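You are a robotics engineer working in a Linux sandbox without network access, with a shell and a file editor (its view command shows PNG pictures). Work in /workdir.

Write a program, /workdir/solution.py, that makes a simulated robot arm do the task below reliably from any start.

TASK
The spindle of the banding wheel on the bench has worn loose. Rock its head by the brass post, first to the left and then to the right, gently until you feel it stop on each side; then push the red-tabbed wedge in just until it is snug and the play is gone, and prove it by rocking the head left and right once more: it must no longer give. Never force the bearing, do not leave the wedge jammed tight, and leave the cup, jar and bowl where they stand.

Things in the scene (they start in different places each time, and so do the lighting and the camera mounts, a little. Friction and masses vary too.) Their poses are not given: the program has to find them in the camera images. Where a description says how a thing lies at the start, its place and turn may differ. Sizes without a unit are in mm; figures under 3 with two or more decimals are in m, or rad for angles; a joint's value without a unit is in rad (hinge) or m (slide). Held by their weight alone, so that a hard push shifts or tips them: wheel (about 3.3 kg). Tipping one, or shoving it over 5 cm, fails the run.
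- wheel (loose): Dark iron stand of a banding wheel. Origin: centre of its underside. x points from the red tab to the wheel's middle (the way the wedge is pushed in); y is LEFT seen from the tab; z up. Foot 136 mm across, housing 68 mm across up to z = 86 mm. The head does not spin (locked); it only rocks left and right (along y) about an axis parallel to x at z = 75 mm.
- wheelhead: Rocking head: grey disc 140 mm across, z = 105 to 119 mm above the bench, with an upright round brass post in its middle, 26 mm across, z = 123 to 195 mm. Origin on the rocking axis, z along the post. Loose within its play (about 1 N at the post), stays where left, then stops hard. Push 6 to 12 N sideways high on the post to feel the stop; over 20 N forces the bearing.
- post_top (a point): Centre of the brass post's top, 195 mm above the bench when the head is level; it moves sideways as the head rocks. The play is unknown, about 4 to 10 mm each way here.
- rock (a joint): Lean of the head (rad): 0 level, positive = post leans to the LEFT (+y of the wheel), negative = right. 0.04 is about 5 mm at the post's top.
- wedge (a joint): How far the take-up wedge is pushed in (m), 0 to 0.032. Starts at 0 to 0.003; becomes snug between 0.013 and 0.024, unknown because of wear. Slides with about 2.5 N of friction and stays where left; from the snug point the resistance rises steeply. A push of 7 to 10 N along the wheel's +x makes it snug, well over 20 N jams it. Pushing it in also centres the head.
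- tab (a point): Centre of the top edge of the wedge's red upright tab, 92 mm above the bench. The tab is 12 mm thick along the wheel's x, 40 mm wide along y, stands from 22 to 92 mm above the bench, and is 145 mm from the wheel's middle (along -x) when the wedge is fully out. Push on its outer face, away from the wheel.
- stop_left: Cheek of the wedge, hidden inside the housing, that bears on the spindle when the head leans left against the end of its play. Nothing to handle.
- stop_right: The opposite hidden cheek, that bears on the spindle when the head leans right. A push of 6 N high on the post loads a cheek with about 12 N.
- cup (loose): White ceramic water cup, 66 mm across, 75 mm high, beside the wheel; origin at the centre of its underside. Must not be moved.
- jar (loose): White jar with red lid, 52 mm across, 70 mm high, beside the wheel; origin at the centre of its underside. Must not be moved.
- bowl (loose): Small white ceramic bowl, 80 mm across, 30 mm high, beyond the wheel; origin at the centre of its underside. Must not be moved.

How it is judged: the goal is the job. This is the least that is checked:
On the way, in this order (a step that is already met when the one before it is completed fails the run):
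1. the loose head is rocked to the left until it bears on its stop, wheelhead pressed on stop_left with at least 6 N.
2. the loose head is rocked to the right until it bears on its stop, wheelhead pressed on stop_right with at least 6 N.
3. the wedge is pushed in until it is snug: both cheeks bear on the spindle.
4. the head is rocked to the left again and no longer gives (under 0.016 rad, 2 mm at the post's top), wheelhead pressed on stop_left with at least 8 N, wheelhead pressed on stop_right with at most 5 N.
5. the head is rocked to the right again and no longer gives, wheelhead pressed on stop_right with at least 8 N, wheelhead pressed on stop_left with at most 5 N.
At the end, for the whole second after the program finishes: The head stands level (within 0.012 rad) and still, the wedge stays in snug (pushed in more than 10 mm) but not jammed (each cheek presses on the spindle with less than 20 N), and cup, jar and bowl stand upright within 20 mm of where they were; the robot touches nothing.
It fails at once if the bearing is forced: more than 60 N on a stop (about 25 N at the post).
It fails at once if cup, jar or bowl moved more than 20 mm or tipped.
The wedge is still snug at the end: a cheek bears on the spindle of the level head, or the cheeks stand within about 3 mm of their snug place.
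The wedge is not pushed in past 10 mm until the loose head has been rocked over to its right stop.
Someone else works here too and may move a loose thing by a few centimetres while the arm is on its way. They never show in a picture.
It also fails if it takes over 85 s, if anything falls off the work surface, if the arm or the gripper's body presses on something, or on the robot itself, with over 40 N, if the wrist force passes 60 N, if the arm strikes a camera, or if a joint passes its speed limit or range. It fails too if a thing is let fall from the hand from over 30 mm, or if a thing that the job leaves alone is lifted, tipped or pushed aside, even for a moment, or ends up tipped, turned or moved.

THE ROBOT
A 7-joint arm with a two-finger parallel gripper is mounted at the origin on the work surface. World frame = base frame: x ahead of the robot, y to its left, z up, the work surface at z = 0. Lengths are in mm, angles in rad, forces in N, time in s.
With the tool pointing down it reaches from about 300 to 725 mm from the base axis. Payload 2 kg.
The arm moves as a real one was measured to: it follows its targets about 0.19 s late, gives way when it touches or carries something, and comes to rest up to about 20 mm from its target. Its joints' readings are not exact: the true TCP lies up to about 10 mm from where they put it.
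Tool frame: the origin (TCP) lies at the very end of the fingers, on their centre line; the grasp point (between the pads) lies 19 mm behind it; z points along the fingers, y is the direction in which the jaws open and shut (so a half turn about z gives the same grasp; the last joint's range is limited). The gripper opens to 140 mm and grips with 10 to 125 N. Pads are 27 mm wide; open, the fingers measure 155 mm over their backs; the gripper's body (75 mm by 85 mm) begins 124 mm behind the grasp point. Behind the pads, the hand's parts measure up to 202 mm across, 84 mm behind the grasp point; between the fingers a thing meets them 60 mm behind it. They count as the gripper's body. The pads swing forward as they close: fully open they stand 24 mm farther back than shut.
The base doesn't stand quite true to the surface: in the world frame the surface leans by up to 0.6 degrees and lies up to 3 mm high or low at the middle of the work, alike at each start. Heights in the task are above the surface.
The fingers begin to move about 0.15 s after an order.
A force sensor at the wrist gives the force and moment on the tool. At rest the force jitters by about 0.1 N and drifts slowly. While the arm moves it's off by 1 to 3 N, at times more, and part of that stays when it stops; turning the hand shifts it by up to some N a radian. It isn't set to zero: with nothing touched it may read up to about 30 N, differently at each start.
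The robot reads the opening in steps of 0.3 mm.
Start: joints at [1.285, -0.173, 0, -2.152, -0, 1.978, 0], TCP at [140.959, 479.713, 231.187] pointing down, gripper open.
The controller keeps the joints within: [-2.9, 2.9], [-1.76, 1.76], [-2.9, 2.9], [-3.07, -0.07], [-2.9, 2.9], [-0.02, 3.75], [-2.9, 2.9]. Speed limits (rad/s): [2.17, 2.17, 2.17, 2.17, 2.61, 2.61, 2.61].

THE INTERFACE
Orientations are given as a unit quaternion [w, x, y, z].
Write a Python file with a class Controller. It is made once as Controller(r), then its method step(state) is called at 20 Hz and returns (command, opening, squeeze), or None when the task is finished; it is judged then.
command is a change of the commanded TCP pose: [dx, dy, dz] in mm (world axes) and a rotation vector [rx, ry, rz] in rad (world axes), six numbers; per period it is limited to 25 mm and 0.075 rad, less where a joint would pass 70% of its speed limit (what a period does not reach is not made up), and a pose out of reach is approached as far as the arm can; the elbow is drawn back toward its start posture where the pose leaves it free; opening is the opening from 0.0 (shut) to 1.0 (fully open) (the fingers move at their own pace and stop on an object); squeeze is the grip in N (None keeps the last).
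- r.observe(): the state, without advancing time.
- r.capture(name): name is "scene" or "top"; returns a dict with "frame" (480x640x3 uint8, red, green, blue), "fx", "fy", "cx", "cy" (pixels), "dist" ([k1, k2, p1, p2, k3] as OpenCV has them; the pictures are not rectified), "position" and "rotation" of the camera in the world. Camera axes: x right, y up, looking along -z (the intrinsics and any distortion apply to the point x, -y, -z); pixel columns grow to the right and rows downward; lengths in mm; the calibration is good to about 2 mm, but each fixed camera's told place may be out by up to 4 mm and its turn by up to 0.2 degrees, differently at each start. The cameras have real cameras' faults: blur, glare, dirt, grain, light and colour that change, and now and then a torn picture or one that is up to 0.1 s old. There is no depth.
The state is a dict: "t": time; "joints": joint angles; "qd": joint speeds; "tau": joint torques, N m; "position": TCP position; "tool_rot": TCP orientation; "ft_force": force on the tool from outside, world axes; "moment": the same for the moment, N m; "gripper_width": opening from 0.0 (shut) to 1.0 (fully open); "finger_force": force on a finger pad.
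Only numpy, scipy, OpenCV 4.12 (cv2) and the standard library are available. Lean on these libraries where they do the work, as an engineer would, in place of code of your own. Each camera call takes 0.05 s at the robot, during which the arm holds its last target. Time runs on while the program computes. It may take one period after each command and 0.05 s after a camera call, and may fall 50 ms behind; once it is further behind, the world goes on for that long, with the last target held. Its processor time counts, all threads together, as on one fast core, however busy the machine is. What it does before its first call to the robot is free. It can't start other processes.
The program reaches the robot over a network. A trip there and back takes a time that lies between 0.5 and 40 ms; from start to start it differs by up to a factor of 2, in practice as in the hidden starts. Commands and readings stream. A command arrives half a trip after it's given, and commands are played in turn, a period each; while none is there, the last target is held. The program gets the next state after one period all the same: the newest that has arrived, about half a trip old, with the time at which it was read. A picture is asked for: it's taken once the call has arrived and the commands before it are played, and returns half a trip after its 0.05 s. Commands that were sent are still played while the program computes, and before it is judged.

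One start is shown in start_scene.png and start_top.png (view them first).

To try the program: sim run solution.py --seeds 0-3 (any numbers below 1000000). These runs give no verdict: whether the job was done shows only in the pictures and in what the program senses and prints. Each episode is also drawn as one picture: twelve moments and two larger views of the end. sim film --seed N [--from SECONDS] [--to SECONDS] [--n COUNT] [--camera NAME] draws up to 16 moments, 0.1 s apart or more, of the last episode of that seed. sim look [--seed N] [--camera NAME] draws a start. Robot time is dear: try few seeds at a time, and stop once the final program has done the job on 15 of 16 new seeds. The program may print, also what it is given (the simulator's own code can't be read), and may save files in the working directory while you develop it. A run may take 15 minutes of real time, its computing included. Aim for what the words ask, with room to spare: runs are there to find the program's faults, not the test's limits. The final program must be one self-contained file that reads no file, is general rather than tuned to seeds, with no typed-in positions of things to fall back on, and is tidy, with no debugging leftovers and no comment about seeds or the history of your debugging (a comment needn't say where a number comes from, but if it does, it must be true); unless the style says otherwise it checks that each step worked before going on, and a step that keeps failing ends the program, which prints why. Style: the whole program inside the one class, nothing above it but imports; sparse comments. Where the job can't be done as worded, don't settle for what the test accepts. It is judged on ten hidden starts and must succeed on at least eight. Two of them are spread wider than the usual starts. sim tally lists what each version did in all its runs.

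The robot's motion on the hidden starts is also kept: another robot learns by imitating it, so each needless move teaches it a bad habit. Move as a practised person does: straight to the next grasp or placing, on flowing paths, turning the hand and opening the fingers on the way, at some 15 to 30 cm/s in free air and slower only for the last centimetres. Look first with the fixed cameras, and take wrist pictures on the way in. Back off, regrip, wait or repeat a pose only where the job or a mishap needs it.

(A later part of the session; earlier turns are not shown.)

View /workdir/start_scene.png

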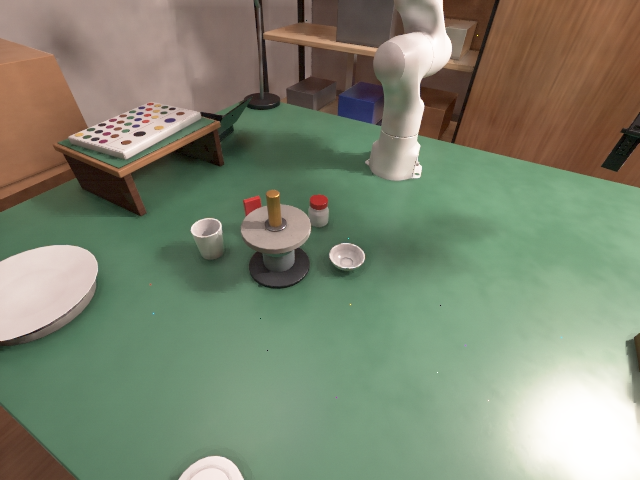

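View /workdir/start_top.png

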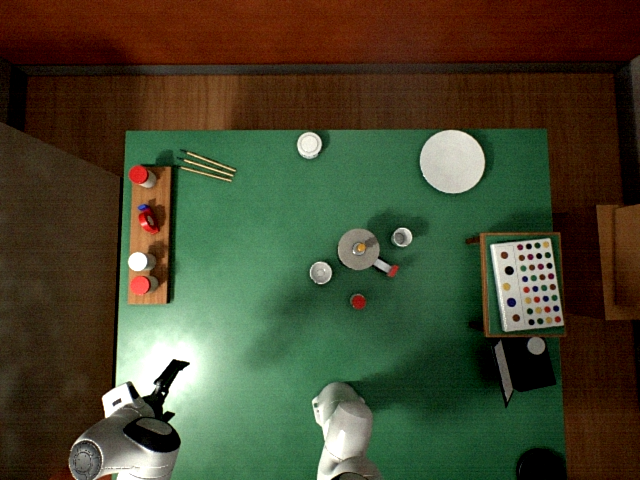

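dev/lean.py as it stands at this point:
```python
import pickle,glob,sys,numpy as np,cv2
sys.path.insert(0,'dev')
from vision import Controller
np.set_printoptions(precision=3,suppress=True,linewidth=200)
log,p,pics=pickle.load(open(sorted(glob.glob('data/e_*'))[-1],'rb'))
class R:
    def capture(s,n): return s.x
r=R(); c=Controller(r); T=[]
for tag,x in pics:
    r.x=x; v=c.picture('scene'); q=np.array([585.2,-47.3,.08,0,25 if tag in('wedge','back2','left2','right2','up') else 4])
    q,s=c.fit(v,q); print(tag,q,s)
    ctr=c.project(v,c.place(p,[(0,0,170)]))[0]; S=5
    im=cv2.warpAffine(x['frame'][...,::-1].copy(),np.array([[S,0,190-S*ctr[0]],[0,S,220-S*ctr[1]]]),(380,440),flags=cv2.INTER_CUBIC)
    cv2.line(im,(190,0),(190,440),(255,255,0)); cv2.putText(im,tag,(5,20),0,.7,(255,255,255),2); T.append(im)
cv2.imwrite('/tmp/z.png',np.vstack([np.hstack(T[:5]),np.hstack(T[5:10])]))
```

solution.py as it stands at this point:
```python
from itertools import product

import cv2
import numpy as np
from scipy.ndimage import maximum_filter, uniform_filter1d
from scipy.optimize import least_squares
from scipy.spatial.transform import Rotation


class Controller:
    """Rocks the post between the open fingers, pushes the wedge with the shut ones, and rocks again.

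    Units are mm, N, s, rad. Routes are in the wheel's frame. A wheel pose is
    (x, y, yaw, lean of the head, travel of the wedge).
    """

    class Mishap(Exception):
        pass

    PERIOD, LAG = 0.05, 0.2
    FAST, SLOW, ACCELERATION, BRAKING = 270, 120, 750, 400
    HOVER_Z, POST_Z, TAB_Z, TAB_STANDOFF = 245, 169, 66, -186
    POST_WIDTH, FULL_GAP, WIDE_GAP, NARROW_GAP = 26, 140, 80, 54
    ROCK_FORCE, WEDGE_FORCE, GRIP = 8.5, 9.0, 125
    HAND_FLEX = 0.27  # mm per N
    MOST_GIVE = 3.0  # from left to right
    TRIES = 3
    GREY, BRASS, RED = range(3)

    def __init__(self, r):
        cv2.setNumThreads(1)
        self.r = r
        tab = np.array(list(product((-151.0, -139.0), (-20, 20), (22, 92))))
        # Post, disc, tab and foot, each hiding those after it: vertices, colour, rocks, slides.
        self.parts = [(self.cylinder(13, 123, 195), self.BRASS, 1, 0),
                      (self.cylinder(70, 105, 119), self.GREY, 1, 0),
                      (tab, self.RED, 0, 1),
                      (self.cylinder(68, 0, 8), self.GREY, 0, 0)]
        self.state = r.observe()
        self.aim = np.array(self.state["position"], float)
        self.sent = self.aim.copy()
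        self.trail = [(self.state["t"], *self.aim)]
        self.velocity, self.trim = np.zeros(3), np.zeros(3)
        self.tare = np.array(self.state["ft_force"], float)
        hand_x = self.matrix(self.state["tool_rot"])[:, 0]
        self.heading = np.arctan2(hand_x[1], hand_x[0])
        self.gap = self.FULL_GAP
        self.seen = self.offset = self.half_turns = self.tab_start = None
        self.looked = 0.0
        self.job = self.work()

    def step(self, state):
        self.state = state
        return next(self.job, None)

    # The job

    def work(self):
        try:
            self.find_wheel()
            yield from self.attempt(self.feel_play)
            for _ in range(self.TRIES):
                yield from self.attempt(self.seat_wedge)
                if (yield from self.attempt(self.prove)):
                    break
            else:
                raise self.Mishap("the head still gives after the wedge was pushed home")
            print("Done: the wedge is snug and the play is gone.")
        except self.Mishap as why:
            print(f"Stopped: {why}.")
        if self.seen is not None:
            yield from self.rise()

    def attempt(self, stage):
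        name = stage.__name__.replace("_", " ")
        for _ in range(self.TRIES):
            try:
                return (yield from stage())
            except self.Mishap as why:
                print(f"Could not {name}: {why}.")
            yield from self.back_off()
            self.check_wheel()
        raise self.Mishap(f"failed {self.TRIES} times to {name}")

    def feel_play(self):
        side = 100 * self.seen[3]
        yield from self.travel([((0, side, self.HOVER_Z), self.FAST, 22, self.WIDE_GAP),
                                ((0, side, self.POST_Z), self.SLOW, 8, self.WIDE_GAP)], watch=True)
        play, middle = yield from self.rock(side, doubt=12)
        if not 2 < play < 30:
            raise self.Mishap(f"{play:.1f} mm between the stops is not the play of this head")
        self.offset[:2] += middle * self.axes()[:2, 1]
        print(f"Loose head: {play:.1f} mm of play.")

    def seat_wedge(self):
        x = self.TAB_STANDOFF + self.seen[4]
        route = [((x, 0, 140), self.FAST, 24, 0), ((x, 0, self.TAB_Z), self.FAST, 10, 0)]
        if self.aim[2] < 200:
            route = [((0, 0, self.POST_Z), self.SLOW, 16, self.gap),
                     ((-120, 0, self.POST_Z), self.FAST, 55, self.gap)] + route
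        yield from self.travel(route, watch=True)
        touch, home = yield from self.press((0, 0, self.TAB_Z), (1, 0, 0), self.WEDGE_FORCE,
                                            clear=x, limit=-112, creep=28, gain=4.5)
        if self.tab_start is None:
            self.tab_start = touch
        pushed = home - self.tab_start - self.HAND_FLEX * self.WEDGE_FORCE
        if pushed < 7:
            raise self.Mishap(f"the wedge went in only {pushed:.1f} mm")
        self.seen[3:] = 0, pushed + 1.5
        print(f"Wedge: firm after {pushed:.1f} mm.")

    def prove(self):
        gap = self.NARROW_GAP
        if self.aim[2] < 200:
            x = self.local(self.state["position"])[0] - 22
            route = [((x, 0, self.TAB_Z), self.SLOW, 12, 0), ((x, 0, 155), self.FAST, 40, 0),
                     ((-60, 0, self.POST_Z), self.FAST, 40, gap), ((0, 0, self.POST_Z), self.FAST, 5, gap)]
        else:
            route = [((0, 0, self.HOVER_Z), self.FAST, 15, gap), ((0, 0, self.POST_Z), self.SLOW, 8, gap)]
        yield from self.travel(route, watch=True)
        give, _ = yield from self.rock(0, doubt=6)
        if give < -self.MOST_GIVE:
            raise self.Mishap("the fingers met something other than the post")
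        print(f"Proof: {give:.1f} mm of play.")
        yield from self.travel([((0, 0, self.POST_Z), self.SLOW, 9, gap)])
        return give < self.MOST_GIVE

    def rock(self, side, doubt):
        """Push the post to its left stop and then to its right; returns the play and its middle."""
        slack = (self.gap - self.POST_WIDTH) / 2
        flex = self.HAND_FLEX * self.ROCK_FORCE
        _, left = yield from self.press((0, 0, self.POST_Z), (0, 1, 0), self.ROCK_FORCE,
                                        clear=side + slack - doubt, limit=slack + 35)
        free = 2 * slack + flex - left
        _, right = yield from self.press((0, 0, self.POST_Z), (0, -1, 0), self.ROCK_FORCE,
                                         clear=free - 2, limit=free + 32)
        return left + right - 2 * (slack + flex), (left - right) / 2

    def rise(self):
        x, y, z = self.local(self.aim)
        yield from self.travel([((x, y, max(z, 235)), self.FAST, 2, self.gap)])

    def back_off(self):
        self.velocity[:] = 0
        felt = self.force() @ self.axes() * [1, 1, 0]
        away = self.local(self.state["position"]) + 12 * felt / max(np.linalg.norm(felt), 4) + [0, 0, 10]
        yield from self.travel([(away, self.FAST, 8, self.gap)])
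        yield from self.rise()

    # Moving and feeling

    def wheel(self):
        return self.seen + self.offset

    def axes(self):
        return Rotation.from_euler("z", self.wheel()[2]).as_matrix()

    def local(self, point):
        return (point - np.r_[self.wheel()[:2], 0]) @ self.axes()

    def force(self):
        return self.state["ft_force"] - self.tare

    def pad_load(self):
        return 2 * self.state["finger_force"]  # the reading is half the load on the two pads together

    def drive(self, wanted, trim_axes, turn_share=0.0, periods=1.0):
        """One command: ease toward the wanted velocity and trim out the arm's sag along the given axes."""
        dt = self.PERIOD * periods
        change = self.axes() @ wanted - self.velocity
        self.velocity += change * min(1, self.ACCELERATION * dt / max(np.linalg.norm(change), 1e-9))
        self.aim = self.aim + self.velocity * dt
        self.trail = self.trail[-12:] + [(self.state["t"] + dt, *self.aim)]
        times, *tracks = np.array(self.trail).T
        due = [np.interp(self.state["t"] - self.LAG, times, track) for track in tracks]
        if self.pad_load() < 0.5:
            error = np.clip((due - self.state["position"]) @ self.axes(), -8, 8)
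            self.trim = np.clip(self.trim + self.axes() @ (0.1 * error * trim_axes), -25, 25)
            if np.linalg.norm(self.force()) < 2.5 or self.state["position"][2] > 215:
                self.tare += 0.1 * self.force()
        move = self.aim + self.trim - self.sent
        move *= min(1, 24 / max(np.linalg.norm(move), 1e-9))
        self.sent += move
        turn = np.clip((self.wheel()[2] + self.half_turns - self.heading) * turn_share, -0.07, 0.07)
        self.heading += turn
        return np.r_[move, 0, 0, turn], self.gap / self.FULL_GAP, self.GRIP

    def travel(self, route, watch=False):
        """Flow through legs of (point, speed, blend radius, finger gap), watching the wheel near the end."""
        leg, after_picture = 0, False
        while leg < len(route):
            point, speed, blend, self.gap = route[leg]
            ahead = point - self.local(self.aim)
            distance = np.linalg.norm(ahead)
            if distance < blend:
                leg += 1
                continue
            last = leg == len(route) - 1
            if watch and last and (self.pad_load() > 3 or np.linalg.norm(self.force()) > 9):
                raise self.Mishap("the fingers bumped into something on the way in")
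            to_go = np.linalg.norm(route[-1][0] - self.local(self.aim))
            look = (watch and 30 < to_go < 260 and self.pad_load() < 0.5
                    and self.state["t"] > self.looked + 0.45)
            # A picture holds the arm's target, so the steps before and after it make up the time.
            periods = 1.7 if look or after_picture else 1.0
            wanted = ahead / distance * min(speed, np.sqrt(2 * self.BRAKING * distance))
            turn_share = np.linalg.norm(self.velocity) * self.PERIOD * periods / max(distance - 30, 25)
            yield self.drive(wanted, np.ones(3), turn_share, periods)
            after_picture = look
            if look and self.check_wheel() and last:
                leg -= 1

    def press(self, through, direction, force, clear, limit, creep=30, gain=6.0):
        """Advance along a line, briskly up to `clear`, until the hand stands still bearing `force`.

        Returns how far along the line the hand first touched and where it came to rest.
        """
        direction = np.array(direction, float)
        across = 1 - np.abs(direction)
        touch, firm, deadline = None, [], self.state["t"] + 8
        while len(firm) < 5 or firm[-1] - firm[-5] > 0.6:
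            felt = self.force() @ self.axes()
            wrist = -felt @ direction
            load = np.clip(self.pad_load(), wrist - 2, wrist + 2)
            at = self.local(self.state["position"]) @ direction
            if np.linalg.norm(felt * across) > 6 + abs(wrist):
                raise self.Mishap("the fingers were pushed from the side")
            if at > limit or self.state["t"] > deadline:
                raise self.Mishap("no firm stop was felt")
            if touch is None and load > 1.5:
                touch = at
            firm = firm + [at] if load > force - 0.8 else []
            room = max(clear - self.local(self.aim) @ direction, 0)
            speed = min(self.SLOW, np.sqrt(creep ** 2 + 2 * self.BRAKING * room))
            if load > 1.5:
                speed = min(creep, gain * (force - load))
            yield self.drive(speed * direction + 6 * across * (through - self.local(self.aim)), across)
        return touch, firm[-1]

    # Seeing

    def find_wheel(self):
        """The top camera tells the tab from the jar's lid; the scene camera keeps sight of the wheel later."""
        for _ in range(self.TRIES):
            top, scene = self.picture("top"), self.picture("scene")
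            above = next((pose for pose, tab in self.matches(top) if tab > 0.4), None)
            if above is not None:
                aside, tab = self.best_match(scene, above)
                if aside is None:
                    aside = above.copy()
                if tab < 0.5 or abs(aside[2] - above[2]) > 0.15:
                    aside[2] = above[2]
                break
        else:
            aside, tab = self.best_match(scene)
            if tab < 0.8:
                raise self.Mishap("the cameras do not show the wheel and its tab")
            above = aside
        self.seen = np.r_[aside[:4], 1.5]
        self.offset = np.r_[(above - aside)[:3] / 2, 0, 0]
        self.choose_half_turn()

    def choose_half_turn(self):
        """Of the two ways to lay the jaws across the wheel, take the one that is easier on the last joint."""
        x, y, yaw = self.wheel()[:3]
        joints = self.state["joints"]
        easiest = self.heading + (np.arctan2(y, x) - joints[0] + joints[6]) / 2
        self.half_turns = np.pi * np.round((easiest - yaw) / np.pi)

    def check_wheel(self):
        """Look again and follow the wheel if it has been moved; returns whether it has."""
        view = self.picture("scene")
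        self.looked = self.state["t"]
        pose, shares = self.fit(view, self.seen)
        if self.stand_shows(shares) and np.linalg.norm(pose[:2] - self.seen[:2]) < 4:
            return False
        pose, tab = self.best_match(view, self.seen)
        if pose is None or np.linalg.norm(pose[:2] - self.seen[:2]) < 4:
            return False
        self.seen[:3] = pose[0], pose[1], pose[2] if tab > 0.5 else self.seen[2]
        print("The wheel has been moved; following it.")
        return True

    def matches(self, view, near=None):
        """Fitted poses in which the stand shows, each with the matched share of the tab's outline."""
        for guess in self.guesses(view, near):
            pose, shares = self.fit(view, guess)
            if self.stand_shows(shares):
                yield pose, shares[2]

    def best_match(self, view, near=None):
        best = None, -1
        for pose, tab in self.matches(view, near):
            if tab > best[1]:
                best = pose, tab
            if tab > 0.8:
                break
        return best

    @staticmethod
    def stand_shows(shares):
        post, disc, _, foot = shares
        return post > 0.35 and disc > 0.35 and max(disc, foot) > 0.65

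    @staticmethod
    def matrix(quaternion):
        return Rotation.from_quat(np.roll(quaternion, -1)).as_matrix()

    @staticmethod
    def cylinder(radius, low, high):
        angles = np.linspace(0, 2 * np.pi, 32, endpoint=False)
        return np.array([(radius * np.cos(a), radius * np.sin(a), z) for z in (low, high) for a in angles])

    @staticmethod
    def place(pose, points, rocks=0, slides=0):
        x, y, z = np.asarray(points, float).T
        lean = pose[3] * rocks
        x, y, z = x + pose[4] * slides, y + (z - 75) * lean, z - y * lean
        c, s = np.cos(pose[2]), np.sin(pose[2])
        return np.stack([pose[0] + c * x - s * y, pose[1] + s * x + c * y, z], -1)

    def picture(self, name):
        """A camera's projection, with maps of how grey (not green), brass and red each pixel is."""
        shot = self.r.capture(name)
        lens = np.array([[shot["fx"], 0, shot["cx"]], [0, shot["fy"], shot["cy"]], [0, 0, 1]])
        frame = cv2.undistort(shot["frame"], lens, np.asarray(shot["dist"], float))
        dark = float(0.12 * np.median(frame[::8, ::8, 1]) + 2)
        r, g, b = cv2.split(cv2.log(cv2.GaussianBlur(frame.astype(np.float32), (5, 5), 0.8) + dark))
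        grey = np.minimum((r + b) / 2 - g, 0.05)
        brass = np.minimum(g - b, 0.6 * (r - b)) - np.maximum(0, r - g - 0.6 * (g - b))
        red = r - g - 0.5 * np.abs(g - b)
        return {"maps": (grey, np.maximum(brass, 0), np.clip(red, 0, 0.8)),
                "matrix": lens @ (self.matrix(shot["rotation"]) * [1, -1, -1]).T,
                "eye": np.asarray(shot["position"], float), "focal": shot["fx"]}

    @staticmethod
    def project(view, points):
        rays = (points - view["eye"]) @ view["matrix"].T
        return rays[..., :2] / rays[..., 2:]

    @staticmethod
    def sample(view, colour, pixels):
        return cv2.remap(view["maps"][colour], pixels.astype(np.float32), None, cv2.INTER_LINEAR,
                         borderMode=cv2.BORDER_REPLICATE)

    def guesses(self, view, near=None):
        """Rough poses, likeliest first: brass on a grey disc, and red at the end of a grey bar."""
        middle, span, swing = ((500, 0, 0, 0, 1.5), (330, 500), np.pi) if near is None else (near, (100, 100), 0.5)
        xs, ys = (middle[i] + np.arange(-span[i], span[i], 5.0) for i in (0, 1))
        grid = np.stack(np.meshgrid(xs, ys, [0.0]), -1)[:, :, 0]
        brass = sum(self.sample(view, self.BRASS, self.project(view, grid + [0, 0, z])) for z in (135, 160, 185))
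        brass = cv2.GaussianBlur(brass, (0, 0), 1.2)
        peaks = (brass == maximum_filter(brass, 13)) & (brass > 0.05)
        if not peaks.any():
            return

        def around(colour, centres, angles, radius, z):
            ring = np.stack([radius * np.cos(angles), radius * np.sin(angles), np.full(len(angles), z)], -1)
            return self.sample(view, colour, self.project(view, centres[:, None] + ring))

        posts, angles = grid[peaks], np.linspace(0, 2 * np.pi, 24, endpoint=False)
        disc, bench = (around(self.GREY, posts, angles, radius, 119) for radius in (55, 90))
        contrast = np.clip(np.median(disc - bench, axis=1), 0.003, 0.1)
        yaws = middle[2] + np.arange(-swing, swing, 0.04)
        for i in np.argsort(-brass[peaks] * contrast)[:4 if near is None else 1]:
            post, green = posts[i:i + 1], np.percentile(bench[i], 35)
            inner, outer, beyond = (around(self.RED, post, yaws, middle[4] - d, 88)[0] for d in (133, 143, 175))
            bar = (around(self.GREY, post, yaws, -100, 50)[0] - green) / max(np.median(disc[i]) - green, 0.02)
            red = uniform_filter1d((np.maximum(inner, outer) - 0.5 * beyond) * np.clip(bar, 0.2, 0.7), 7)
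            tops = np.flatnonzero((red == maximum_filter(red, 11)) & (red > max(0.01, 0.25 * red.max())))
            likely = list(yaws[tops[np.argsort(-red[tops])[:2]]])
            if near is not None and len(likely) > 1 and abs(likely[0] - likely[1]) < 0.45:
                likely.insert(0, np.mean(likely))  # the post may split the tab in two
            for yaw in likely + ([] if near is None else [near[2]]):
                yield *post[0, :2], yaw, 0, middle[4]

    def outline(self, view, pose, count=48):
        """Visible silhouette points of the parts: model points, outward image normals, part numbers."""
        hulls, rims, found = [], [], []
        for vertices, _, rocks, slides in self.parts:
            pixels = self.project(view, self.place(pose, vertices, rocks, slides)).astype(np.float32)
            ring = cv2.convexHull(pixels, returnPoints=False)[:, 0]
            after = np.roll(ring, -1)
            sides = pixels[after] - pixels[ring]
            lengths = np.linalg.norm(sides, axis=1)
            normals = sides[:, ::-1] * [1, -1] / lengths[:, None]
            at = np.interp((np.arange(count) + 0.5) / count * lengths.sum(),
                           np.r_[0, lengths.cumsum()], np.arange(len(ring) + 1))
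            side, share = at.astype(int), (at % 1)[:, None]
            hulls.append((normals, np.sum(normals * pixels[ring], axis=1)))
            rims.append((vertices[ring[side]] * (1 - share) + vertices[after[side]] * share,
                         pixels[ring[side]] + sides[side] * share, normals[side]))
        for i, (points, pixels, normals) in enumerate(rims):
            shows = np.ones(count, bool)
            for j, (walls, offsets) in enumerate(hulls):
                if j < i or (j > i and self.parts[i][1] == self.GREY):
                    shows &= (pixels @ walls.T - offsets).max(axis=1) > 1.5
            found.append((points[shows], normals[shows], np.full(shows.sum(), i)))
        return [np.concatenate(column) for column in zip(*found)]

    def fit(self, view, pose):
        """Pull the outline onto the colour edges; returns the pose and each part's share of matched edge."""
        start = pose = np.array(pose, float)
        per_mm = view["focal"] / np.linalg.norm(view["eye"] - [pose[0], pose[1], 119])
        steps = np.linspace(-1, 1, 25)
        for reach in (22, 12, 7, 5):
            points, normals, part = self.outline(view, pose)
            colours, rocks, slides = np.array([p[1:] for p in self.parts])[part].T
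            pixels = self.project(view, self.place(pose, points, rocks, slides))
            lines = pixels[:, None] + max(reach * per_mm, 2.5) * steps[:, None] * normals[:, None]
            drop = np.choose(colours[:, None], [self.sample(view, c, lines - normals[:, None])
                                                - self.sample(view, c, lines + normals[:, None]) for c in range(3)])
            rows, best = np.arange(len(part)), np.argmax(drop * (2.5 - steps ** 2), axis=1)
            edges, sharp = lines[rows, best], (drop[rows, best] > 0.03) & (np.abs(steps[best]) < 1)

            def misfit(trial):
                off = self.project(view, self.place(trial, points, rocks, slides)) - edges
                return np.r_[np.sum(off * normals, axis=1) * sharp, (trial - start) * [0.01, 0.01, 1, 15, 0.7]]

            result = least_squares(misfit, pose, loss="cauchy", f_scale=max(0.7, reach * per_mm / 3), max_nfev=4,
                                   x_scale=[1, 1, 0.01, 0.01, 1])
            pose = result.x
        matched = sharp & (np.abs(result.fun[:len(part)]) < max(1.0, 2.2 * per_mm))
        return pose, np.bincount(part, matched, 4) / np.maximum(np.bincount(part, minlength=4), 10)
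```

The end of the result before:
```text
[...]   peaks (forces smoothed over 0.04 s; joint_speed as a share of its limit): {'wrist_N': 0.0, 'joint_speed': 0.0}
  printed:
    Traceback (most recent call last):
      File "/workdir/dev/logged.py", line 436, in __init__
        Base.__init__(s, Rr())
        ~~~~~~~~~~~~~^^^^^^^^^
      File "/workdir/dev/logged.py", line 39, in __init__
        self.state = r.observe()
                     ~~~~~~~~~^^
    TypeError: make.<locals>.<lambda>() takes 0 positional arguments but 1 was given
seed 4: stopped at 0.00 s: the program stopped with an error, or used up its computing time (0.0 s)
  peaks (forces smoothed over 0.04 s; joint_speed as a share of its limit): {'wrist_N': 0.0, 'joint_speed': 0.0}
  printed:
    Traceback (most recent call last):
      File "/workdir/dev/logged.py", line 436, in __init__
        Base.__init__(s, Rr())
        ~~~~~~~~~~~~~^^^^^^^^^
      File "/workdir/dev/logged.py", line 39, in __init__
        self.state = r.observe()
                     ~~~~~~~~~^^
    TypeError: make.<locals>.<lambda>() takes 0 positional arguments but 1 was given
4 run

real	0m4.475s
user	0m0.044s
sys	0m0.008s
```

```bash
cd /workdir; sed -i 's/observe=r.observe/observe=staticmethod(r.observe)/' dev/wrap.txt; cat solution.py dev/wrap.txt > dev/logged.py; time sim run dev/logged.py --seeds 1-4
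```

```text
seed 1: ran (20.82 s)
  peaks (forces smoothed over 0.04 s; joint_speed as a share of its limit): {'wrist_N': 9.37, 'joint_speed': 0.26}
  printed:
      wheel [552.0, 74.71, 1.31, -0.03, 1.5] off [1.5, 2.78, -0.02]
      P01 t 3.1-5.4 touch 27.5 rest 29.5 peak 8.0 end 8.1 wrist 8.4 [  4.5  29.5 169. ]
      P0-1 t 5.4-8.1 touch 41.4 rest 43.2 peak 8.2 end 8.1 wrist 7.9 [ -1.7 -43.2 165. ]
    Loose head: 14.1 mm of play.
      P10 t 9.9-13.0 touch -171.6 rest -149.3 peak 8.4 end 8.5 wrist 8.2 [-149.3    0.9   65.5]
    Wedge: firm after 19.9 mm.
      P01 t 14.7-16.4 touch 14.3 rest 16.0 peak 8.1 end 8.1 wrist 7.9 [  2.7  16.1 166.6]
      P0-1 t 16.4-18.5 touch 14.9 rest 16.1 peak 8.2 end 8.2 wrist 8.4 [ -1.1 -16.1 167.2]
    Proof: -0.5 mm of play.
    Done: the wedge is snug and the play is gone.
      end view: change [-0.006, -0.299, -0.003, -0.024, 4.459] [0.75 0.88 0.82 1.  ]
seed 2: ran (22.13 s)
  peaks (forces smoothed over 0.04 s; joint_speed as a share of its limit): {'wrist_N': 9.94, 'joint_speed': 0.42}
  printed:
      wheel [589.25, -49.31, 0.09, 0.0, 1.5] off [3.96, -1.94, 0.0]
      P01 t 3.6-5.6 touch 26.4 rest 28.0 peak 8.0 end 8.1 wrist 8.2 [  5.2  28.  163.5]
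      P0-1 t 5.6-8.5 touch 42.2 rest 44.0 peak 8.2 end 8.0 wrist 8.1 [ -3.2 -44.  167.9]
    Loose head: 13.4 mm of play.
      P10 t 10.4-14.1 touch -162.6 rest -142.7 peak 8.5 end 8.5 wrist 8.4 [-142.7   -2.9   65.6]
    Wedge: firm after 17.5 mm.
      P01 t 15.9-17.5 touch 15.1 rest 16.8 peak 8.1 end 8.1 wrist 8.3 [  6.   16.8 166.1]
      P0-1 t 17.5-19.8 touch 14.2 rest 15.9 peak 8.3 end 8.1 wrist 8.4 [  1.7 -15.9 169. ]
    Proof: 0.1 mm of play.
    Done: the wedge is snug and the play is gone.
      end view: change [-0.105, 0.047, -0.004, -0.009, 6.63] [0.85 0.78 0.93 0.97]
seed 3: ran (22.68 s)
  peaks (forces smoothed over 0.04 s; joint_speed as a share of its limit): {'wrist_N': 9.33, 'joint_speed': 0.43}
  printed:
      wheel [657.69, -53.42, 0.34, 0.02, 1.5] off [2.44, -2.5, -0.0]
      P01 t 3.7-5.9 touch 27.0 rest 29.3 peak 8.0 end 8.1 wrist 7.8 [  5.7  29.3 166.8]
      P0-1 t 5.9-8.8 touch 26.7 rest 42.0 peak 8.2 end 7.9 wrist 7.9 [ -2.4 -42.  168. ]
    Loose head: 12.7 mm of play.
      P10 t 10.8-14.3 touch -162.2 rest -143.4 peak 8.5 end 8.5 wrist 8.5 [-143.4   -2.    65.6]
    Wedge: firm after 16.4 mm.
      P01 t 16.1-18.2 touch 14.6 rest 16.5 peak 8.1 end 8.2 wrist 8.0 [  6.7  16.5 165.4]
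      P0-1 t 18.2-20.4 touch 15.1 rest 16.2 peak 8.2 end 8.1 wrist 8.0 [ -1.9 -16.3 170.7]
    Proof: 0.1 mm of play.
    Done: the wedge is snug and the play is gone.
      end view: change [0.162, 0.031, 0.0, -0.006, 5.847] [0.81 0.84 0.85 1.  ]
seed 4: ran (21.7 s)
  peaks (forces smoothed over 0.04 s; joint_speed as a share of its limit): {'wrist_N': 9.97, 'joint_speed': 0.39}
  printed:
      wheel [564.54, 102.02, 0.56, -0.02, 1.5] off [2.71, 0.76, 0.01]
      P01 t 3.1-5.1 touch 23.4 rest 24.8 peak 8.0 end 8.1 wrist 8.0 [  5.8  24.8 164.6]
      P0-1 t 5.1-7.9 touch 44.6 rest 46.6 peak 8.2 end 8.1 wrist 8.4 [ -1.  -46.6 168.8]
    Loose head: 12.8 mm of play.
      P10 t 9.8-13.7 touch -157.4 rest -138.0 peak 8.6 end 8.7 wrist 8.6 [-138.    -1.9   65.9]
    Wedge: firm after 16.9 mm.
      P01 t 15.4-17.1 touch 14.9 rest 16.6 peak 8.0 end 8.0 wrist 7.8 [  6.8  16.6 165.1]
      P0-1 t 17.1-19.3 touch 14.3 rest 16.0 peak 8.1 end 8.1 wrist 8.1 [ -0.8 -16.  170.7]
    Proof: -0.0 mm of play.
    Done: the wedge is snug and the play is gone.
      end view: change [-0.2, 0.124, 0.004, -0.01, 4.515] [0.94 1.   0.9  1.  ]
seed 1 drawn, picture: /workdir/pics/film_34_1.png
seed 2 drawn, picture: /workdir/pics/film_34_2.png
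seed 3 drawn, picture: /workdir/pics/film_34_3.png
seed 4 drawn, picture: /workdir/pics/film_34_4.png
4 run

real	1m2.723s
user	0m0.066s
sys	0m0.004s
```

View /workdir/pics/film_34_1.png

```bash
cd /workdir; cat > dev/plot.py <<'E'
import pickle,glob,sys,numpy as np,cv2
from scipy.spatial.transform import Rotation as R
rows=[]
for k in sys.argv[1:]:
    log,p,shots=pickle.load(open(sorted(glob.glob('data/e_*'))[int(k)],'rb'))
    M=R.from_euler('z',p[2]).as_matrix(); c=np.r_[p[:2],0]
    t=np.array([s['t'] for s in log]); P=np.array([(s['position']-c)@M for s in log]); A=np.array([(s['aim']-c)@M for s in log])
    F=np.array([(s['ft_force']-s['tare'])@M for s in log]); ff=np.array([2*s['finger_force'] for s in log]); w=np.array([s['gripper_width']*140 for s in log])
    v=np.r_[0,np.linalg.norm(np.diff(P,axis=0),axis=1)/np.maximum(np.diff(t),1e-3)]
    def panel(xs,ys,xr,yr,W,H,gx,gy):
        im=np.full((H,W,3),255,np.uint8); f=lambda x,y:np.c_[(np.array(x)-xr[0])/(xr[1]-xr[0])*W,H-(np.array(y)-yr[0])/(yr[1]-yr[0])*H].astype(np.int32)
        for g in np.arange(np.ceil(yr[0]/gy)*gy,yr[1],gy): q=f(xr,[g,g]); cv2.polylines(im,[q],0,(220,)*3); cv2.putText(im,'%g'%g,(0,int(q[0,1])),0,.35,(0,0,0))
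        for g in np.arange(np.ceil(xr[0]/gx)*gx,xr[1],gx): q=f([g,g],yr); cv2.polylines(im,[q],0,(220,)*3); cv2.putText(im,'%g'%g,(int(q[0,0]),H-2),0,.35,(0,0,0))
        for x,y,col in zip(xs,ys,[(0,0,255),(0,160,0),(255,0,0),(0,0,0)]): cv2.polylines(im,[f(x,y)],0,col,1,cv2.LINE_AA)
        return im
    T=(0,t[-1])
    a=np.vstack([panel([t]*2,[v,w],T,(0,340),1200,200,1,50),panel([t]*4,[*F.T,ff],T,(-12,12),1200,250,1,2)])
    b=panel([P[:,0],A[:,0]],[P[:,2],A[:,2]],(-220,30),(40,265),500,450,20,20); d=panel([P[:,1],A[:,1]],[P[:,2],A[:,2]],(-70,70),(40,265),280,450,20,20)
    rows.append(np.hstack([a,b,d]))
cv2.imwrite('/tmp/z.png',np.vstack(rows))
E
python3 dev/plot.py -4 -3 -1
```

View /tmp/z.png

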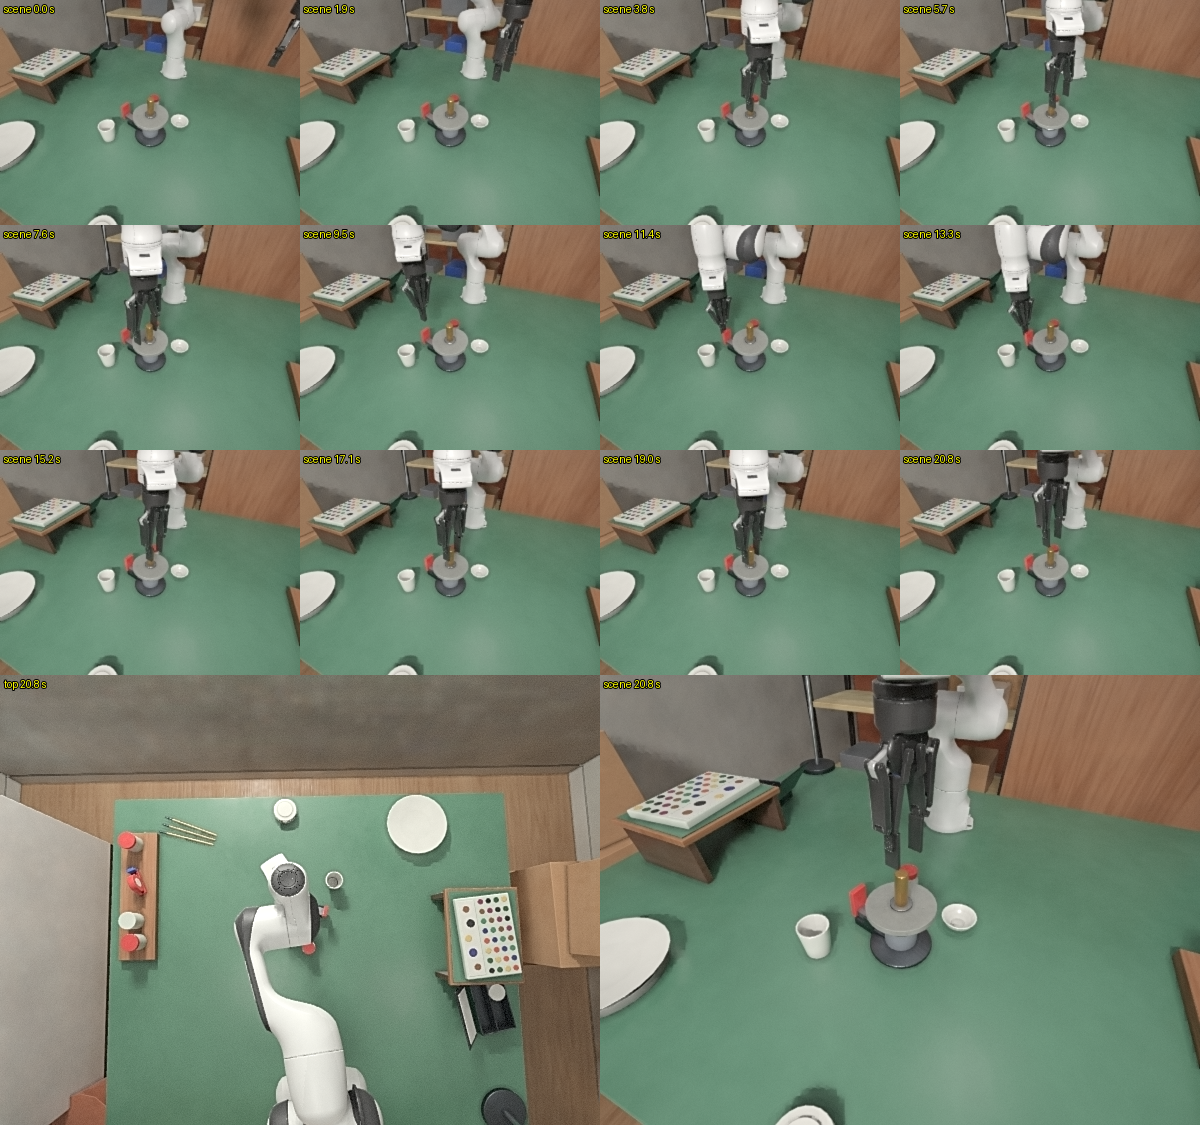

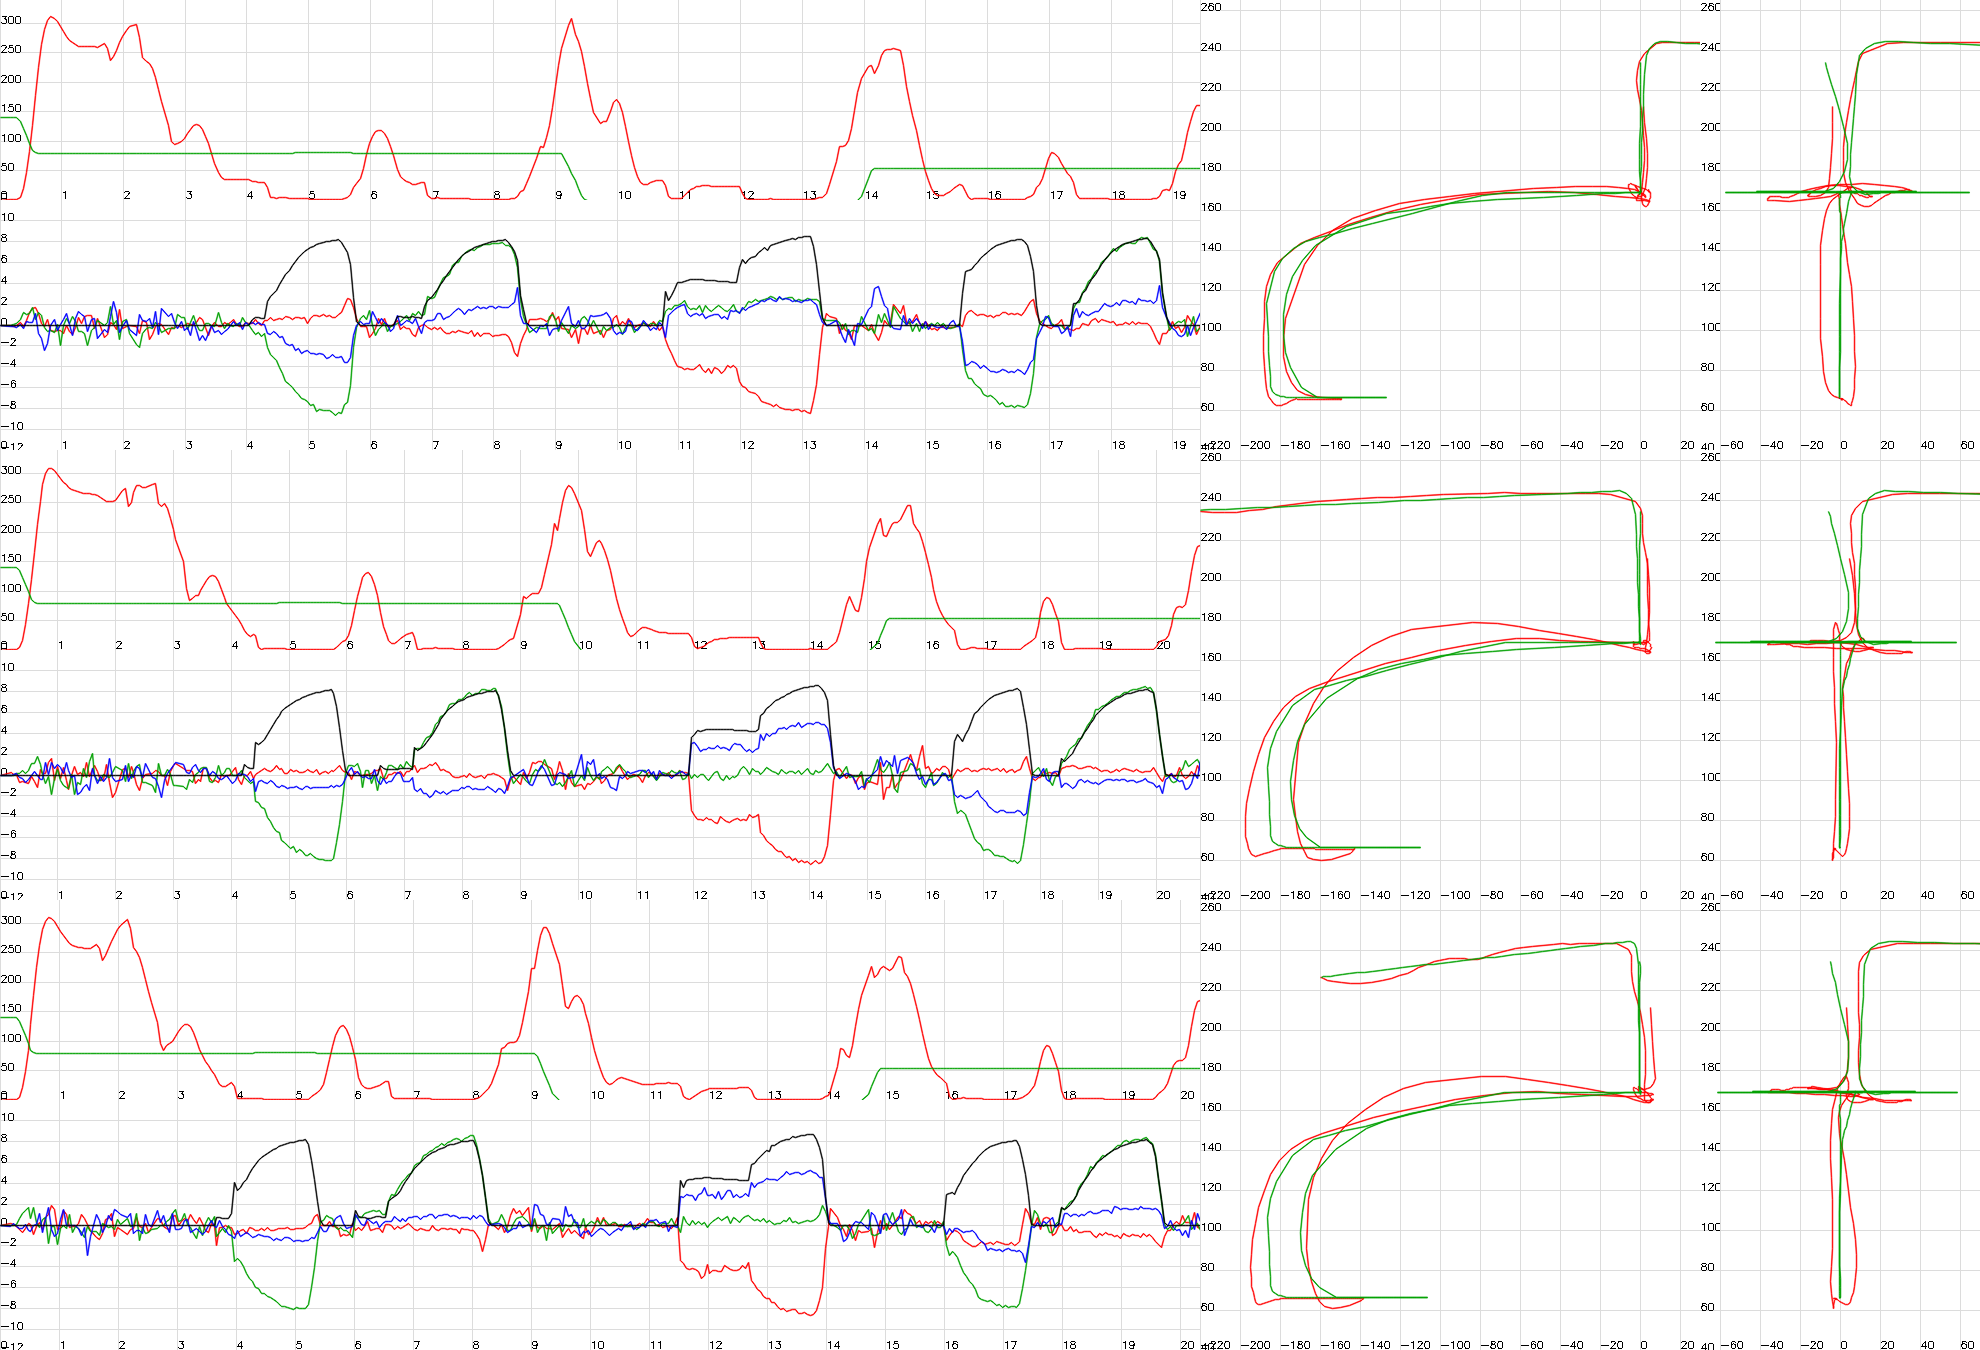

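```bash
cd /workdir; python3 - <<'E'
s=open('solution.py').read()
a=s.index("    def seat_wedge"); b=s.index("    def prove")
s=s[:a]+'''    def seat_wedge(self):
        face = self.TAB_FACE - self.PAD_WIDTH / 2
        x = face + self.seen[4] - self.STANDOFF
        route = [((x, 0, 140), self.FAST, 24, 0), ((x, 0, self.TAB_Z), self.FAST, 10, 0)]
        if self.aim[2] < 200:
            route = [((0, 0, self.POST_Z), self.SLOW, 16, self.gap),
                     ((-120, 0, self.POST_Z), self.FAST, 55, self.gap)] + route
        yield from self.travel(route, watch=True)
        touch, home = yield from self.press((0, 0, self.TAB_Z), (1, 0, 0), self.WEDGE_FORCE,
                                            clear=x, limit=face + 50, creep=30, gain=4.5)
        error = np.clip(touch - face - self.seen[4], -15, 15)
        self.offset[:2] += error * self.axes()[:2, 0]
        self.seen[3:] = 0, self.seen[4] + max(home - touch - self.HAND_FLEX * self.WEDGE_FORCE / 2, 0)
        if self.seen[4] < 10:
            raise self.Mishap(f"the wedge is only {self.seen[4]:.1f} mm in")
        print(f"Wedge: firm at {self.seen[4]:.1f} mm.")

'''+s[b:]
s=s.replace("HOVER_Z, POST_Z, TAB_Z, TAB_STANDOFF = 245, 169, 66, -186","HOVER_Z, POST_Z, TAB_Z, TAB_FACE, STANDOFF = 245, 170, 67, -151, 24")
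s=s.replace("POST_WIDTH, FULL_GAP, WIDE_GAP, NARROW_GAP = 26, 140, 80, 54","POST_WIDTH, PAD_WIDTH, FULL_GAP, WIDE_GAP, NARROW_GAP = 26, 27, 140, 80, 54")
s=s.replace("self.half_turns = self.tab_start = None","self.half_turns = None")
s=s.replace("= 270, 120, 750, 400","= 260, 120, 750, 400")
s=s.replace('''            print("Done: the wedge is snug and the play is gone.")
        except self.Mishap as why:
            print(f"Stopped: {why}.")
        if self.seen is not None:
            yield from self.rise()
''','''            yield from self.travel([((0, 0, self.HOVER_Z), self.FAST, 2, self.gap)])
            print("Done: the wedge is snug and the play is gone.")
        except self.Mishap as why:
            print(f"Stopped: {why}.")
            if self.seen is not None:
                yield from self.rise()
''')
open('solution.py','w').write(s)
w=open('dev/wrap.txt').read()
w=w.replace("p,q=s.fit(","print('  final offset',s.offset[:2].round(1).tolist()); p,q=s.fit(")
open('dev/wrap.txt','w').write(w)
E
cat solution.py dev/wrap.txt > dev/logged.py; sim run dev/logged.py --seeds 5-12 | grep -v drawn
```

```text
seed 5: ran (23.18 s)
  peaks (forces smoothed over 0.04 s; joint_speed as a share of its limit): {'wrist_N': 9.17, 'joint_speed': 0.5}
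  printed:
      wheel [685.26, -9.08, 0.4, 0.0, 1.5] off [1.11, -0.07, -0.01]
      P01 t 3.8-6.0 touch 21.1 rest 28.4 peak 8.0 end 8.1 wrist 7.9 [  4.6  28.5 168.5]
      P0-1 t 6.0-9.0 touch 42.6 rest 44.9 peak 8.2 end 7.9 wrist 8.1 [ -1.7 -44.9 168.5]
    Loose head: 14.7 mm of play.
      P10 t 10.9-14.8 touch -161.3 rest -140.1 peak 8.5 end 8.5 wrist 8.6 [-140.    -2.5   66.5]
    Wedge: firm at 21.5 mm.
      P01 t 16.6-18.6 touch 14.6 rest 16.4 peak 8.0 end 8.0 wrist 8.1 [  5.5  16.4 167.3]
      P0-1 t 18.6-20.8 touch 14.9 rest 16.2 peak 8.1 end 8.1 wrist 8.0 [ -1.7 -16.2 171.5]
    Proof: 0.1 mm of play.
    Done: the wedge is snug and the play is gone.
      final offset [5.9, -6.9]
      end view: change [0.207, -0.309, -0.002, -0.009, 5.606] [0.92 0.92 1.   0.97]
seed 6: ran (22.7 s, 0.12 s of it while the program computed)
  peaks (forces smoothed over 0.04 s; joint_speed as a share of its limit): {'wrist_N': 8.99, 'joint_speed': 0.52}
  printed:
      wheel [711.43, 30.35, 0.7, -0.0, 1.5] off [1.0, -1.04, -0.0]
      P01 t 3.8-6.1 touch 26.8 rest 28.9 peak 8.0 end 8.1 wrist 8.1 [  3.   28.9 170.9]
      P0-1 t 6.1-9.0 touch 42.5 rest 44.3 peak 8.2 end 8.0 wrist 8.3 [ 1.000e-01 -4.430e+01  1.666e+02]
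    Loose head: 14.6 mm of play.
      P10 t 10.8-14.6 touch -164.0 rest -142.4 peak 8.5 end 8.5 wrist 8.6 [-142.4   -2.2   66.4]
    Wedge: firm at 21.9 mm.
      P01 t 16.4-18.3 touch 14.3 rest 16.0 peak 8.0 end 8.1 wrist 7.7 [  7.4  16.1 165.9]
      P0-1 t 18.3-20.3 touch 15.2 rest 16.3 peak 8.1 end 8.2 wrist 8.2 [ -3.5 -16.3 170.3]
    Proof: -0.3 mm of play.
    Done: the wedge is snug and the play is gone.
      final offset [5.2, -7.6]
      end view: change [-0.108, -0.122, 0.006, -0.012, 4.271] [0.69 1.   1.   0.97]
seed 7: ran (22.51 s, 0.07 s of it while the program computed)
  peaks (forces smoothed over 0.04 s; joint_speed as a share of its limit): {'wrist_N': 9.38, 'joint_speed': 0.49}
  printed:
      wheel [659.89, 232.3, 0.42, -0.01, 1.5] off [1.81, 0.06, 0.01]
      P01 t 3.2-5.2 touch 21.8 rest 23.6 peak 8.0 end 8.0 wrist 7.6 [  6.9  23.6 164.9]
      P0-1 t 5.2-8.4 touch 45.3 rest 48.1 peak 8.1 end 7.9 wrist 8.4 [  0.7 -48.2 168.9]
    Loose head: 13.1 mm of play.
      P10 t 10.4-14.1 touch -158.9 rest -141.2 peak 8.5 end 8.5 wrist 8.3 [-141.2   -3.5   66.5]
    Wedge: firm at 17.9 mm.
      P01 t 15.9-18.0 touch 15.0 rest 17.2 peak 8.1 end 8.1 wrist 8.2 [  1.5  17.2 168.4]
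      P0-1 t 18.0-20.1 touch 14.4 rest 15.7 peak 8.2 end 8.1 wrist 8.3 [  1.2 -15.7 170.6]
    Proof: 0.3 mm of play.
    Done: the wedge is snug and the play is gone.
      final offset [10.6, -9.4]
      end view: change [0.097, 0.103, -0.01, -0.013, 1.841] [0.94 1.   0.56 1.  ]
seed 8: ran (21.45 s, 0.06 s of it while the program computed)
  peaks (forces smoothed over 0.04 s; joint_speed as a share of its limit): {'wrist_N': 9.25, 'joint_speed': 0.32}
  printed:
      wheel [633.46, 178.92, 1.43, -0.04, 1.5] off [2.8, -1.85, -0.01]
      P01 t 3.2-5.7 touch 28.7 rest 30.5 peak 8.1 end 8.2 wrist 8.3 [  1.2  30.5 170.6]
      P0-1 t 5.7-8.2 touch 36.1 rest 37.8 peak 8.2 end 8.2 wrist 8.4 [ -0.3 -37.8 165.7]
    Loose head: 9.7 mm of play.
      P10 t 10.0-13.5 touch -166.5 rest -150.7 peak 8.6 end 8.6 wrist 9.0 [-150.7   -0.3   67.6]
    Wedge: firm at 16.0 mm.
      P01 t 15.3-17.1 touch 14.5 rest 15.9 peak 8.1 end 8.1 wrist 8.0 [  2.4  15.9 167.4]
      P0-1 t 17.1-19.1 touch 14.8 rest 16.0 peak 8.2 end 8.2 wrist 8.2 [ -2.4 -16.  168.4]
    Proof: -0.8 mm of play.
    Done: the wedge is snug and the play is gone.
      final offset [5.9, -5.8]
      end view: change [0.063, -0.043, -0.001, -0.022, 4.027] [0.79 0.55 0.81 1.  ]
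seed 9: ran (21.43 s, 0.07 s of it while the program computed)
  peaks (forces smoothed over 0.04 s; joint_speed as a share of its limit): {'wrist_N': 9.24, 'joint_speed': 0.33}
  printed:
      wheel [598.24, 93.2, 0.96, -0.01, 1.5] off [7.14, 0.73, -0.0]
      P01 t 3.3-5.5 touch 25.6 rest 27.7 peak 8.1 end 8.1 wrist 8.1 [  5.2  27.7 169.5]
      P0-1 t 5.5-8.3 touch 28.7 rest 44.2 peak 8.2 end 8.0 wrist 8.0 [ -1.1 -44.2 166.6]
    Loose head: 13.3 mm of play.
      P10 t 10.2-13.5 touch -166.8 rest -146.3 peak 8.6 end 8.6 wrist 8.9 [-146.3   -2.4   66.7]
    Wedge: firm at 20.8 mm.
      P01 t 15.3-17.0 touch 14.3 rest 16.2 peak 8.0 end 8.1 wrist 8.1 [  7.2  16.3 167.3]
      P0-1 t 17.0-19.1 touch 14.8 rest 16.3 peak 8.1 end 8.1 wrist 8.0 [ -2.8 -16.3 170.6]
    Proof: -0.0 mm of play.
    Done: the wedge is snug and the play is gone.
      final offset [11.7, -7.1]
      end view: change [-0.166, -0.069, -0.002, -0.019, 5.223] [1.   0.75 0.86 1.  ]
seed 10: ran (21.28 s)
  peaks (forces smoothed over 0.04 s; joint_speed as a share of its limit): {'wrist_N': 10.21, 'joint_speed': 0.42}
  printed:
      wheel [561.5, 125.93, 0.38, 0.02, 1.5] off [2.27, 1.59, 0.02]
      P01 t 3.0-4.8 touch 21.9 rest 23.9 peak 8.0 end 8.1 wrist 8.1 [  4.   23.9 165.7]
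      P0-1 t 4.8-7.7 touch 46.1 rest 47.9 peak 8.1 end 8.0 wrist 8.3 [ -2.1 -47.9 170. ]
    Loose head: 13.2 mm of play.
      P10 t 9.6-13.3 touch -160.5 rest -141.0 peak 8.5 end 8.6 wrist 8.5 [-141.    -3.3   66.7]
    Wedge: firm at 19.8 mm.
      P01 t 15.0-16.6 touch 15.5 rest 17.0 peak 8.1 end 8.2 wrist 8.2 [  6.   17.  166.5]
      P0-1 t 16.6-18.9 touch 14.1 rest 15.9 peak 8.3 end 8.1 wrist 8.1 [  1.6 -16.  169.7]
    Proof: 0.3 mm of play.
    Done: the wedge is snug and the play is gone.
      final offset [9.0, -8.6]
      end view: change [0.126, 0.141, 0.002, -0.005, 0.291] [0.92 1.   0.6  1.  ]
seed 11: ran (22.21 s, 0.07 s of it while the program computed)
  peaks (forces smoothed over 0.04 s; joint_speed as a share of its limit): {'wrist_N': 9.02, 'joint_speed': 0.48}
  printed:
      wheel [675.71, 92.43, 0.68, 0.0, 1.5] off [0.14, 0.84, 0.01]
      P01 t 3.5-5.6 touch 22.3 rest 24.4 peak 8.0 end 8.1 wrist 8.1 [  5.2  24.4 168.5]
      P0-1 t 5.6-8.5 touch 44.6 rest 46.4 peak 8.2 end 8.0 wrist 8.0 [ -0.9 -46.4 167.5]
    Loose head: 12.2 mm of play.
      P10 t 10.4-14.0 touch -162.2 rest -144.4 peak 8.5 end 8.5 wrist 8.6 [-144.3   -2.8   66.5]
    Wedge: firm at 18.1 mm.
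      P01 t 15.9-17.7 touch 14.5 rest 16.3 peak 8.0 end 8.0 wrist 8.2 [  7.8  16.3 166.1]
      P0-1 t 17.7-19.8 touch 15.2 rest 16.3 peak 8.1 end 8.1 wrist 8.2 [ -4.1 -16.3 172.6]
    Proof: 0.0 mm of play.
    Done: the wedge is snug and the play is gone.
      final offset [7.6, -7.2]
      end view: change [-0.158, -0.131, -0.0, -0.014, 2.861] [0.79 1.   1.   1.  ]
seed 12: ran (22.73 s, 0.05 s of it while the program computed)
  peaks (forces smoothed over 0.04 s; joint_speed as a share of its limit): {'wrist_N': 9.42, 'joint_speed': 0.5}
  printed:
      wheel [705.84, 86.81, 0.15, -0.0, 1.5] off [1.81, 0.9, 0.0]
      P01 t 3.6-5.7 touch 22.8 rest 24.6 peak 8.0 end 8.0 wrist 8.1 [  6.5  24.7 165.1]
      P0-1 t 5.7-8.9 touch 44.1 rest 46.1 peak 8.1 end 7.9 wrist 8.3 [ 1.000e-01 -4.610e+01  1.695e+02]
    Loose head: 12.1 mm of play.
      P10 t 10.8-14.3 touch -162.0 rest -145.6 peak 8.5 end 8.5 wrist 8.9 [-145.6   -2.    66.5]
    Wedge: firm at 16.7 mm.
      P01 t 16.1-18.2 touch 15.0 rest 16.9 peak 8.0 end 8.1 wrist 8.3 [  0.9  16.9 168.7]
      P0-1 t 18.2-20.4 touch 14.0 rest 16.0 peak 8.2 end 8.1 wrist 8.3 [  2.  -16.  170.4]
    Proof: 0.3 mm of play.
    Done: the wedge is snug and the play is gone.
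      final offset [4.4, -9.6]
      end view: change [-0.223, -0.042, 0.006, -0.003, 4.619] [0.96 1.   0.66 1.  ]
8 run
```

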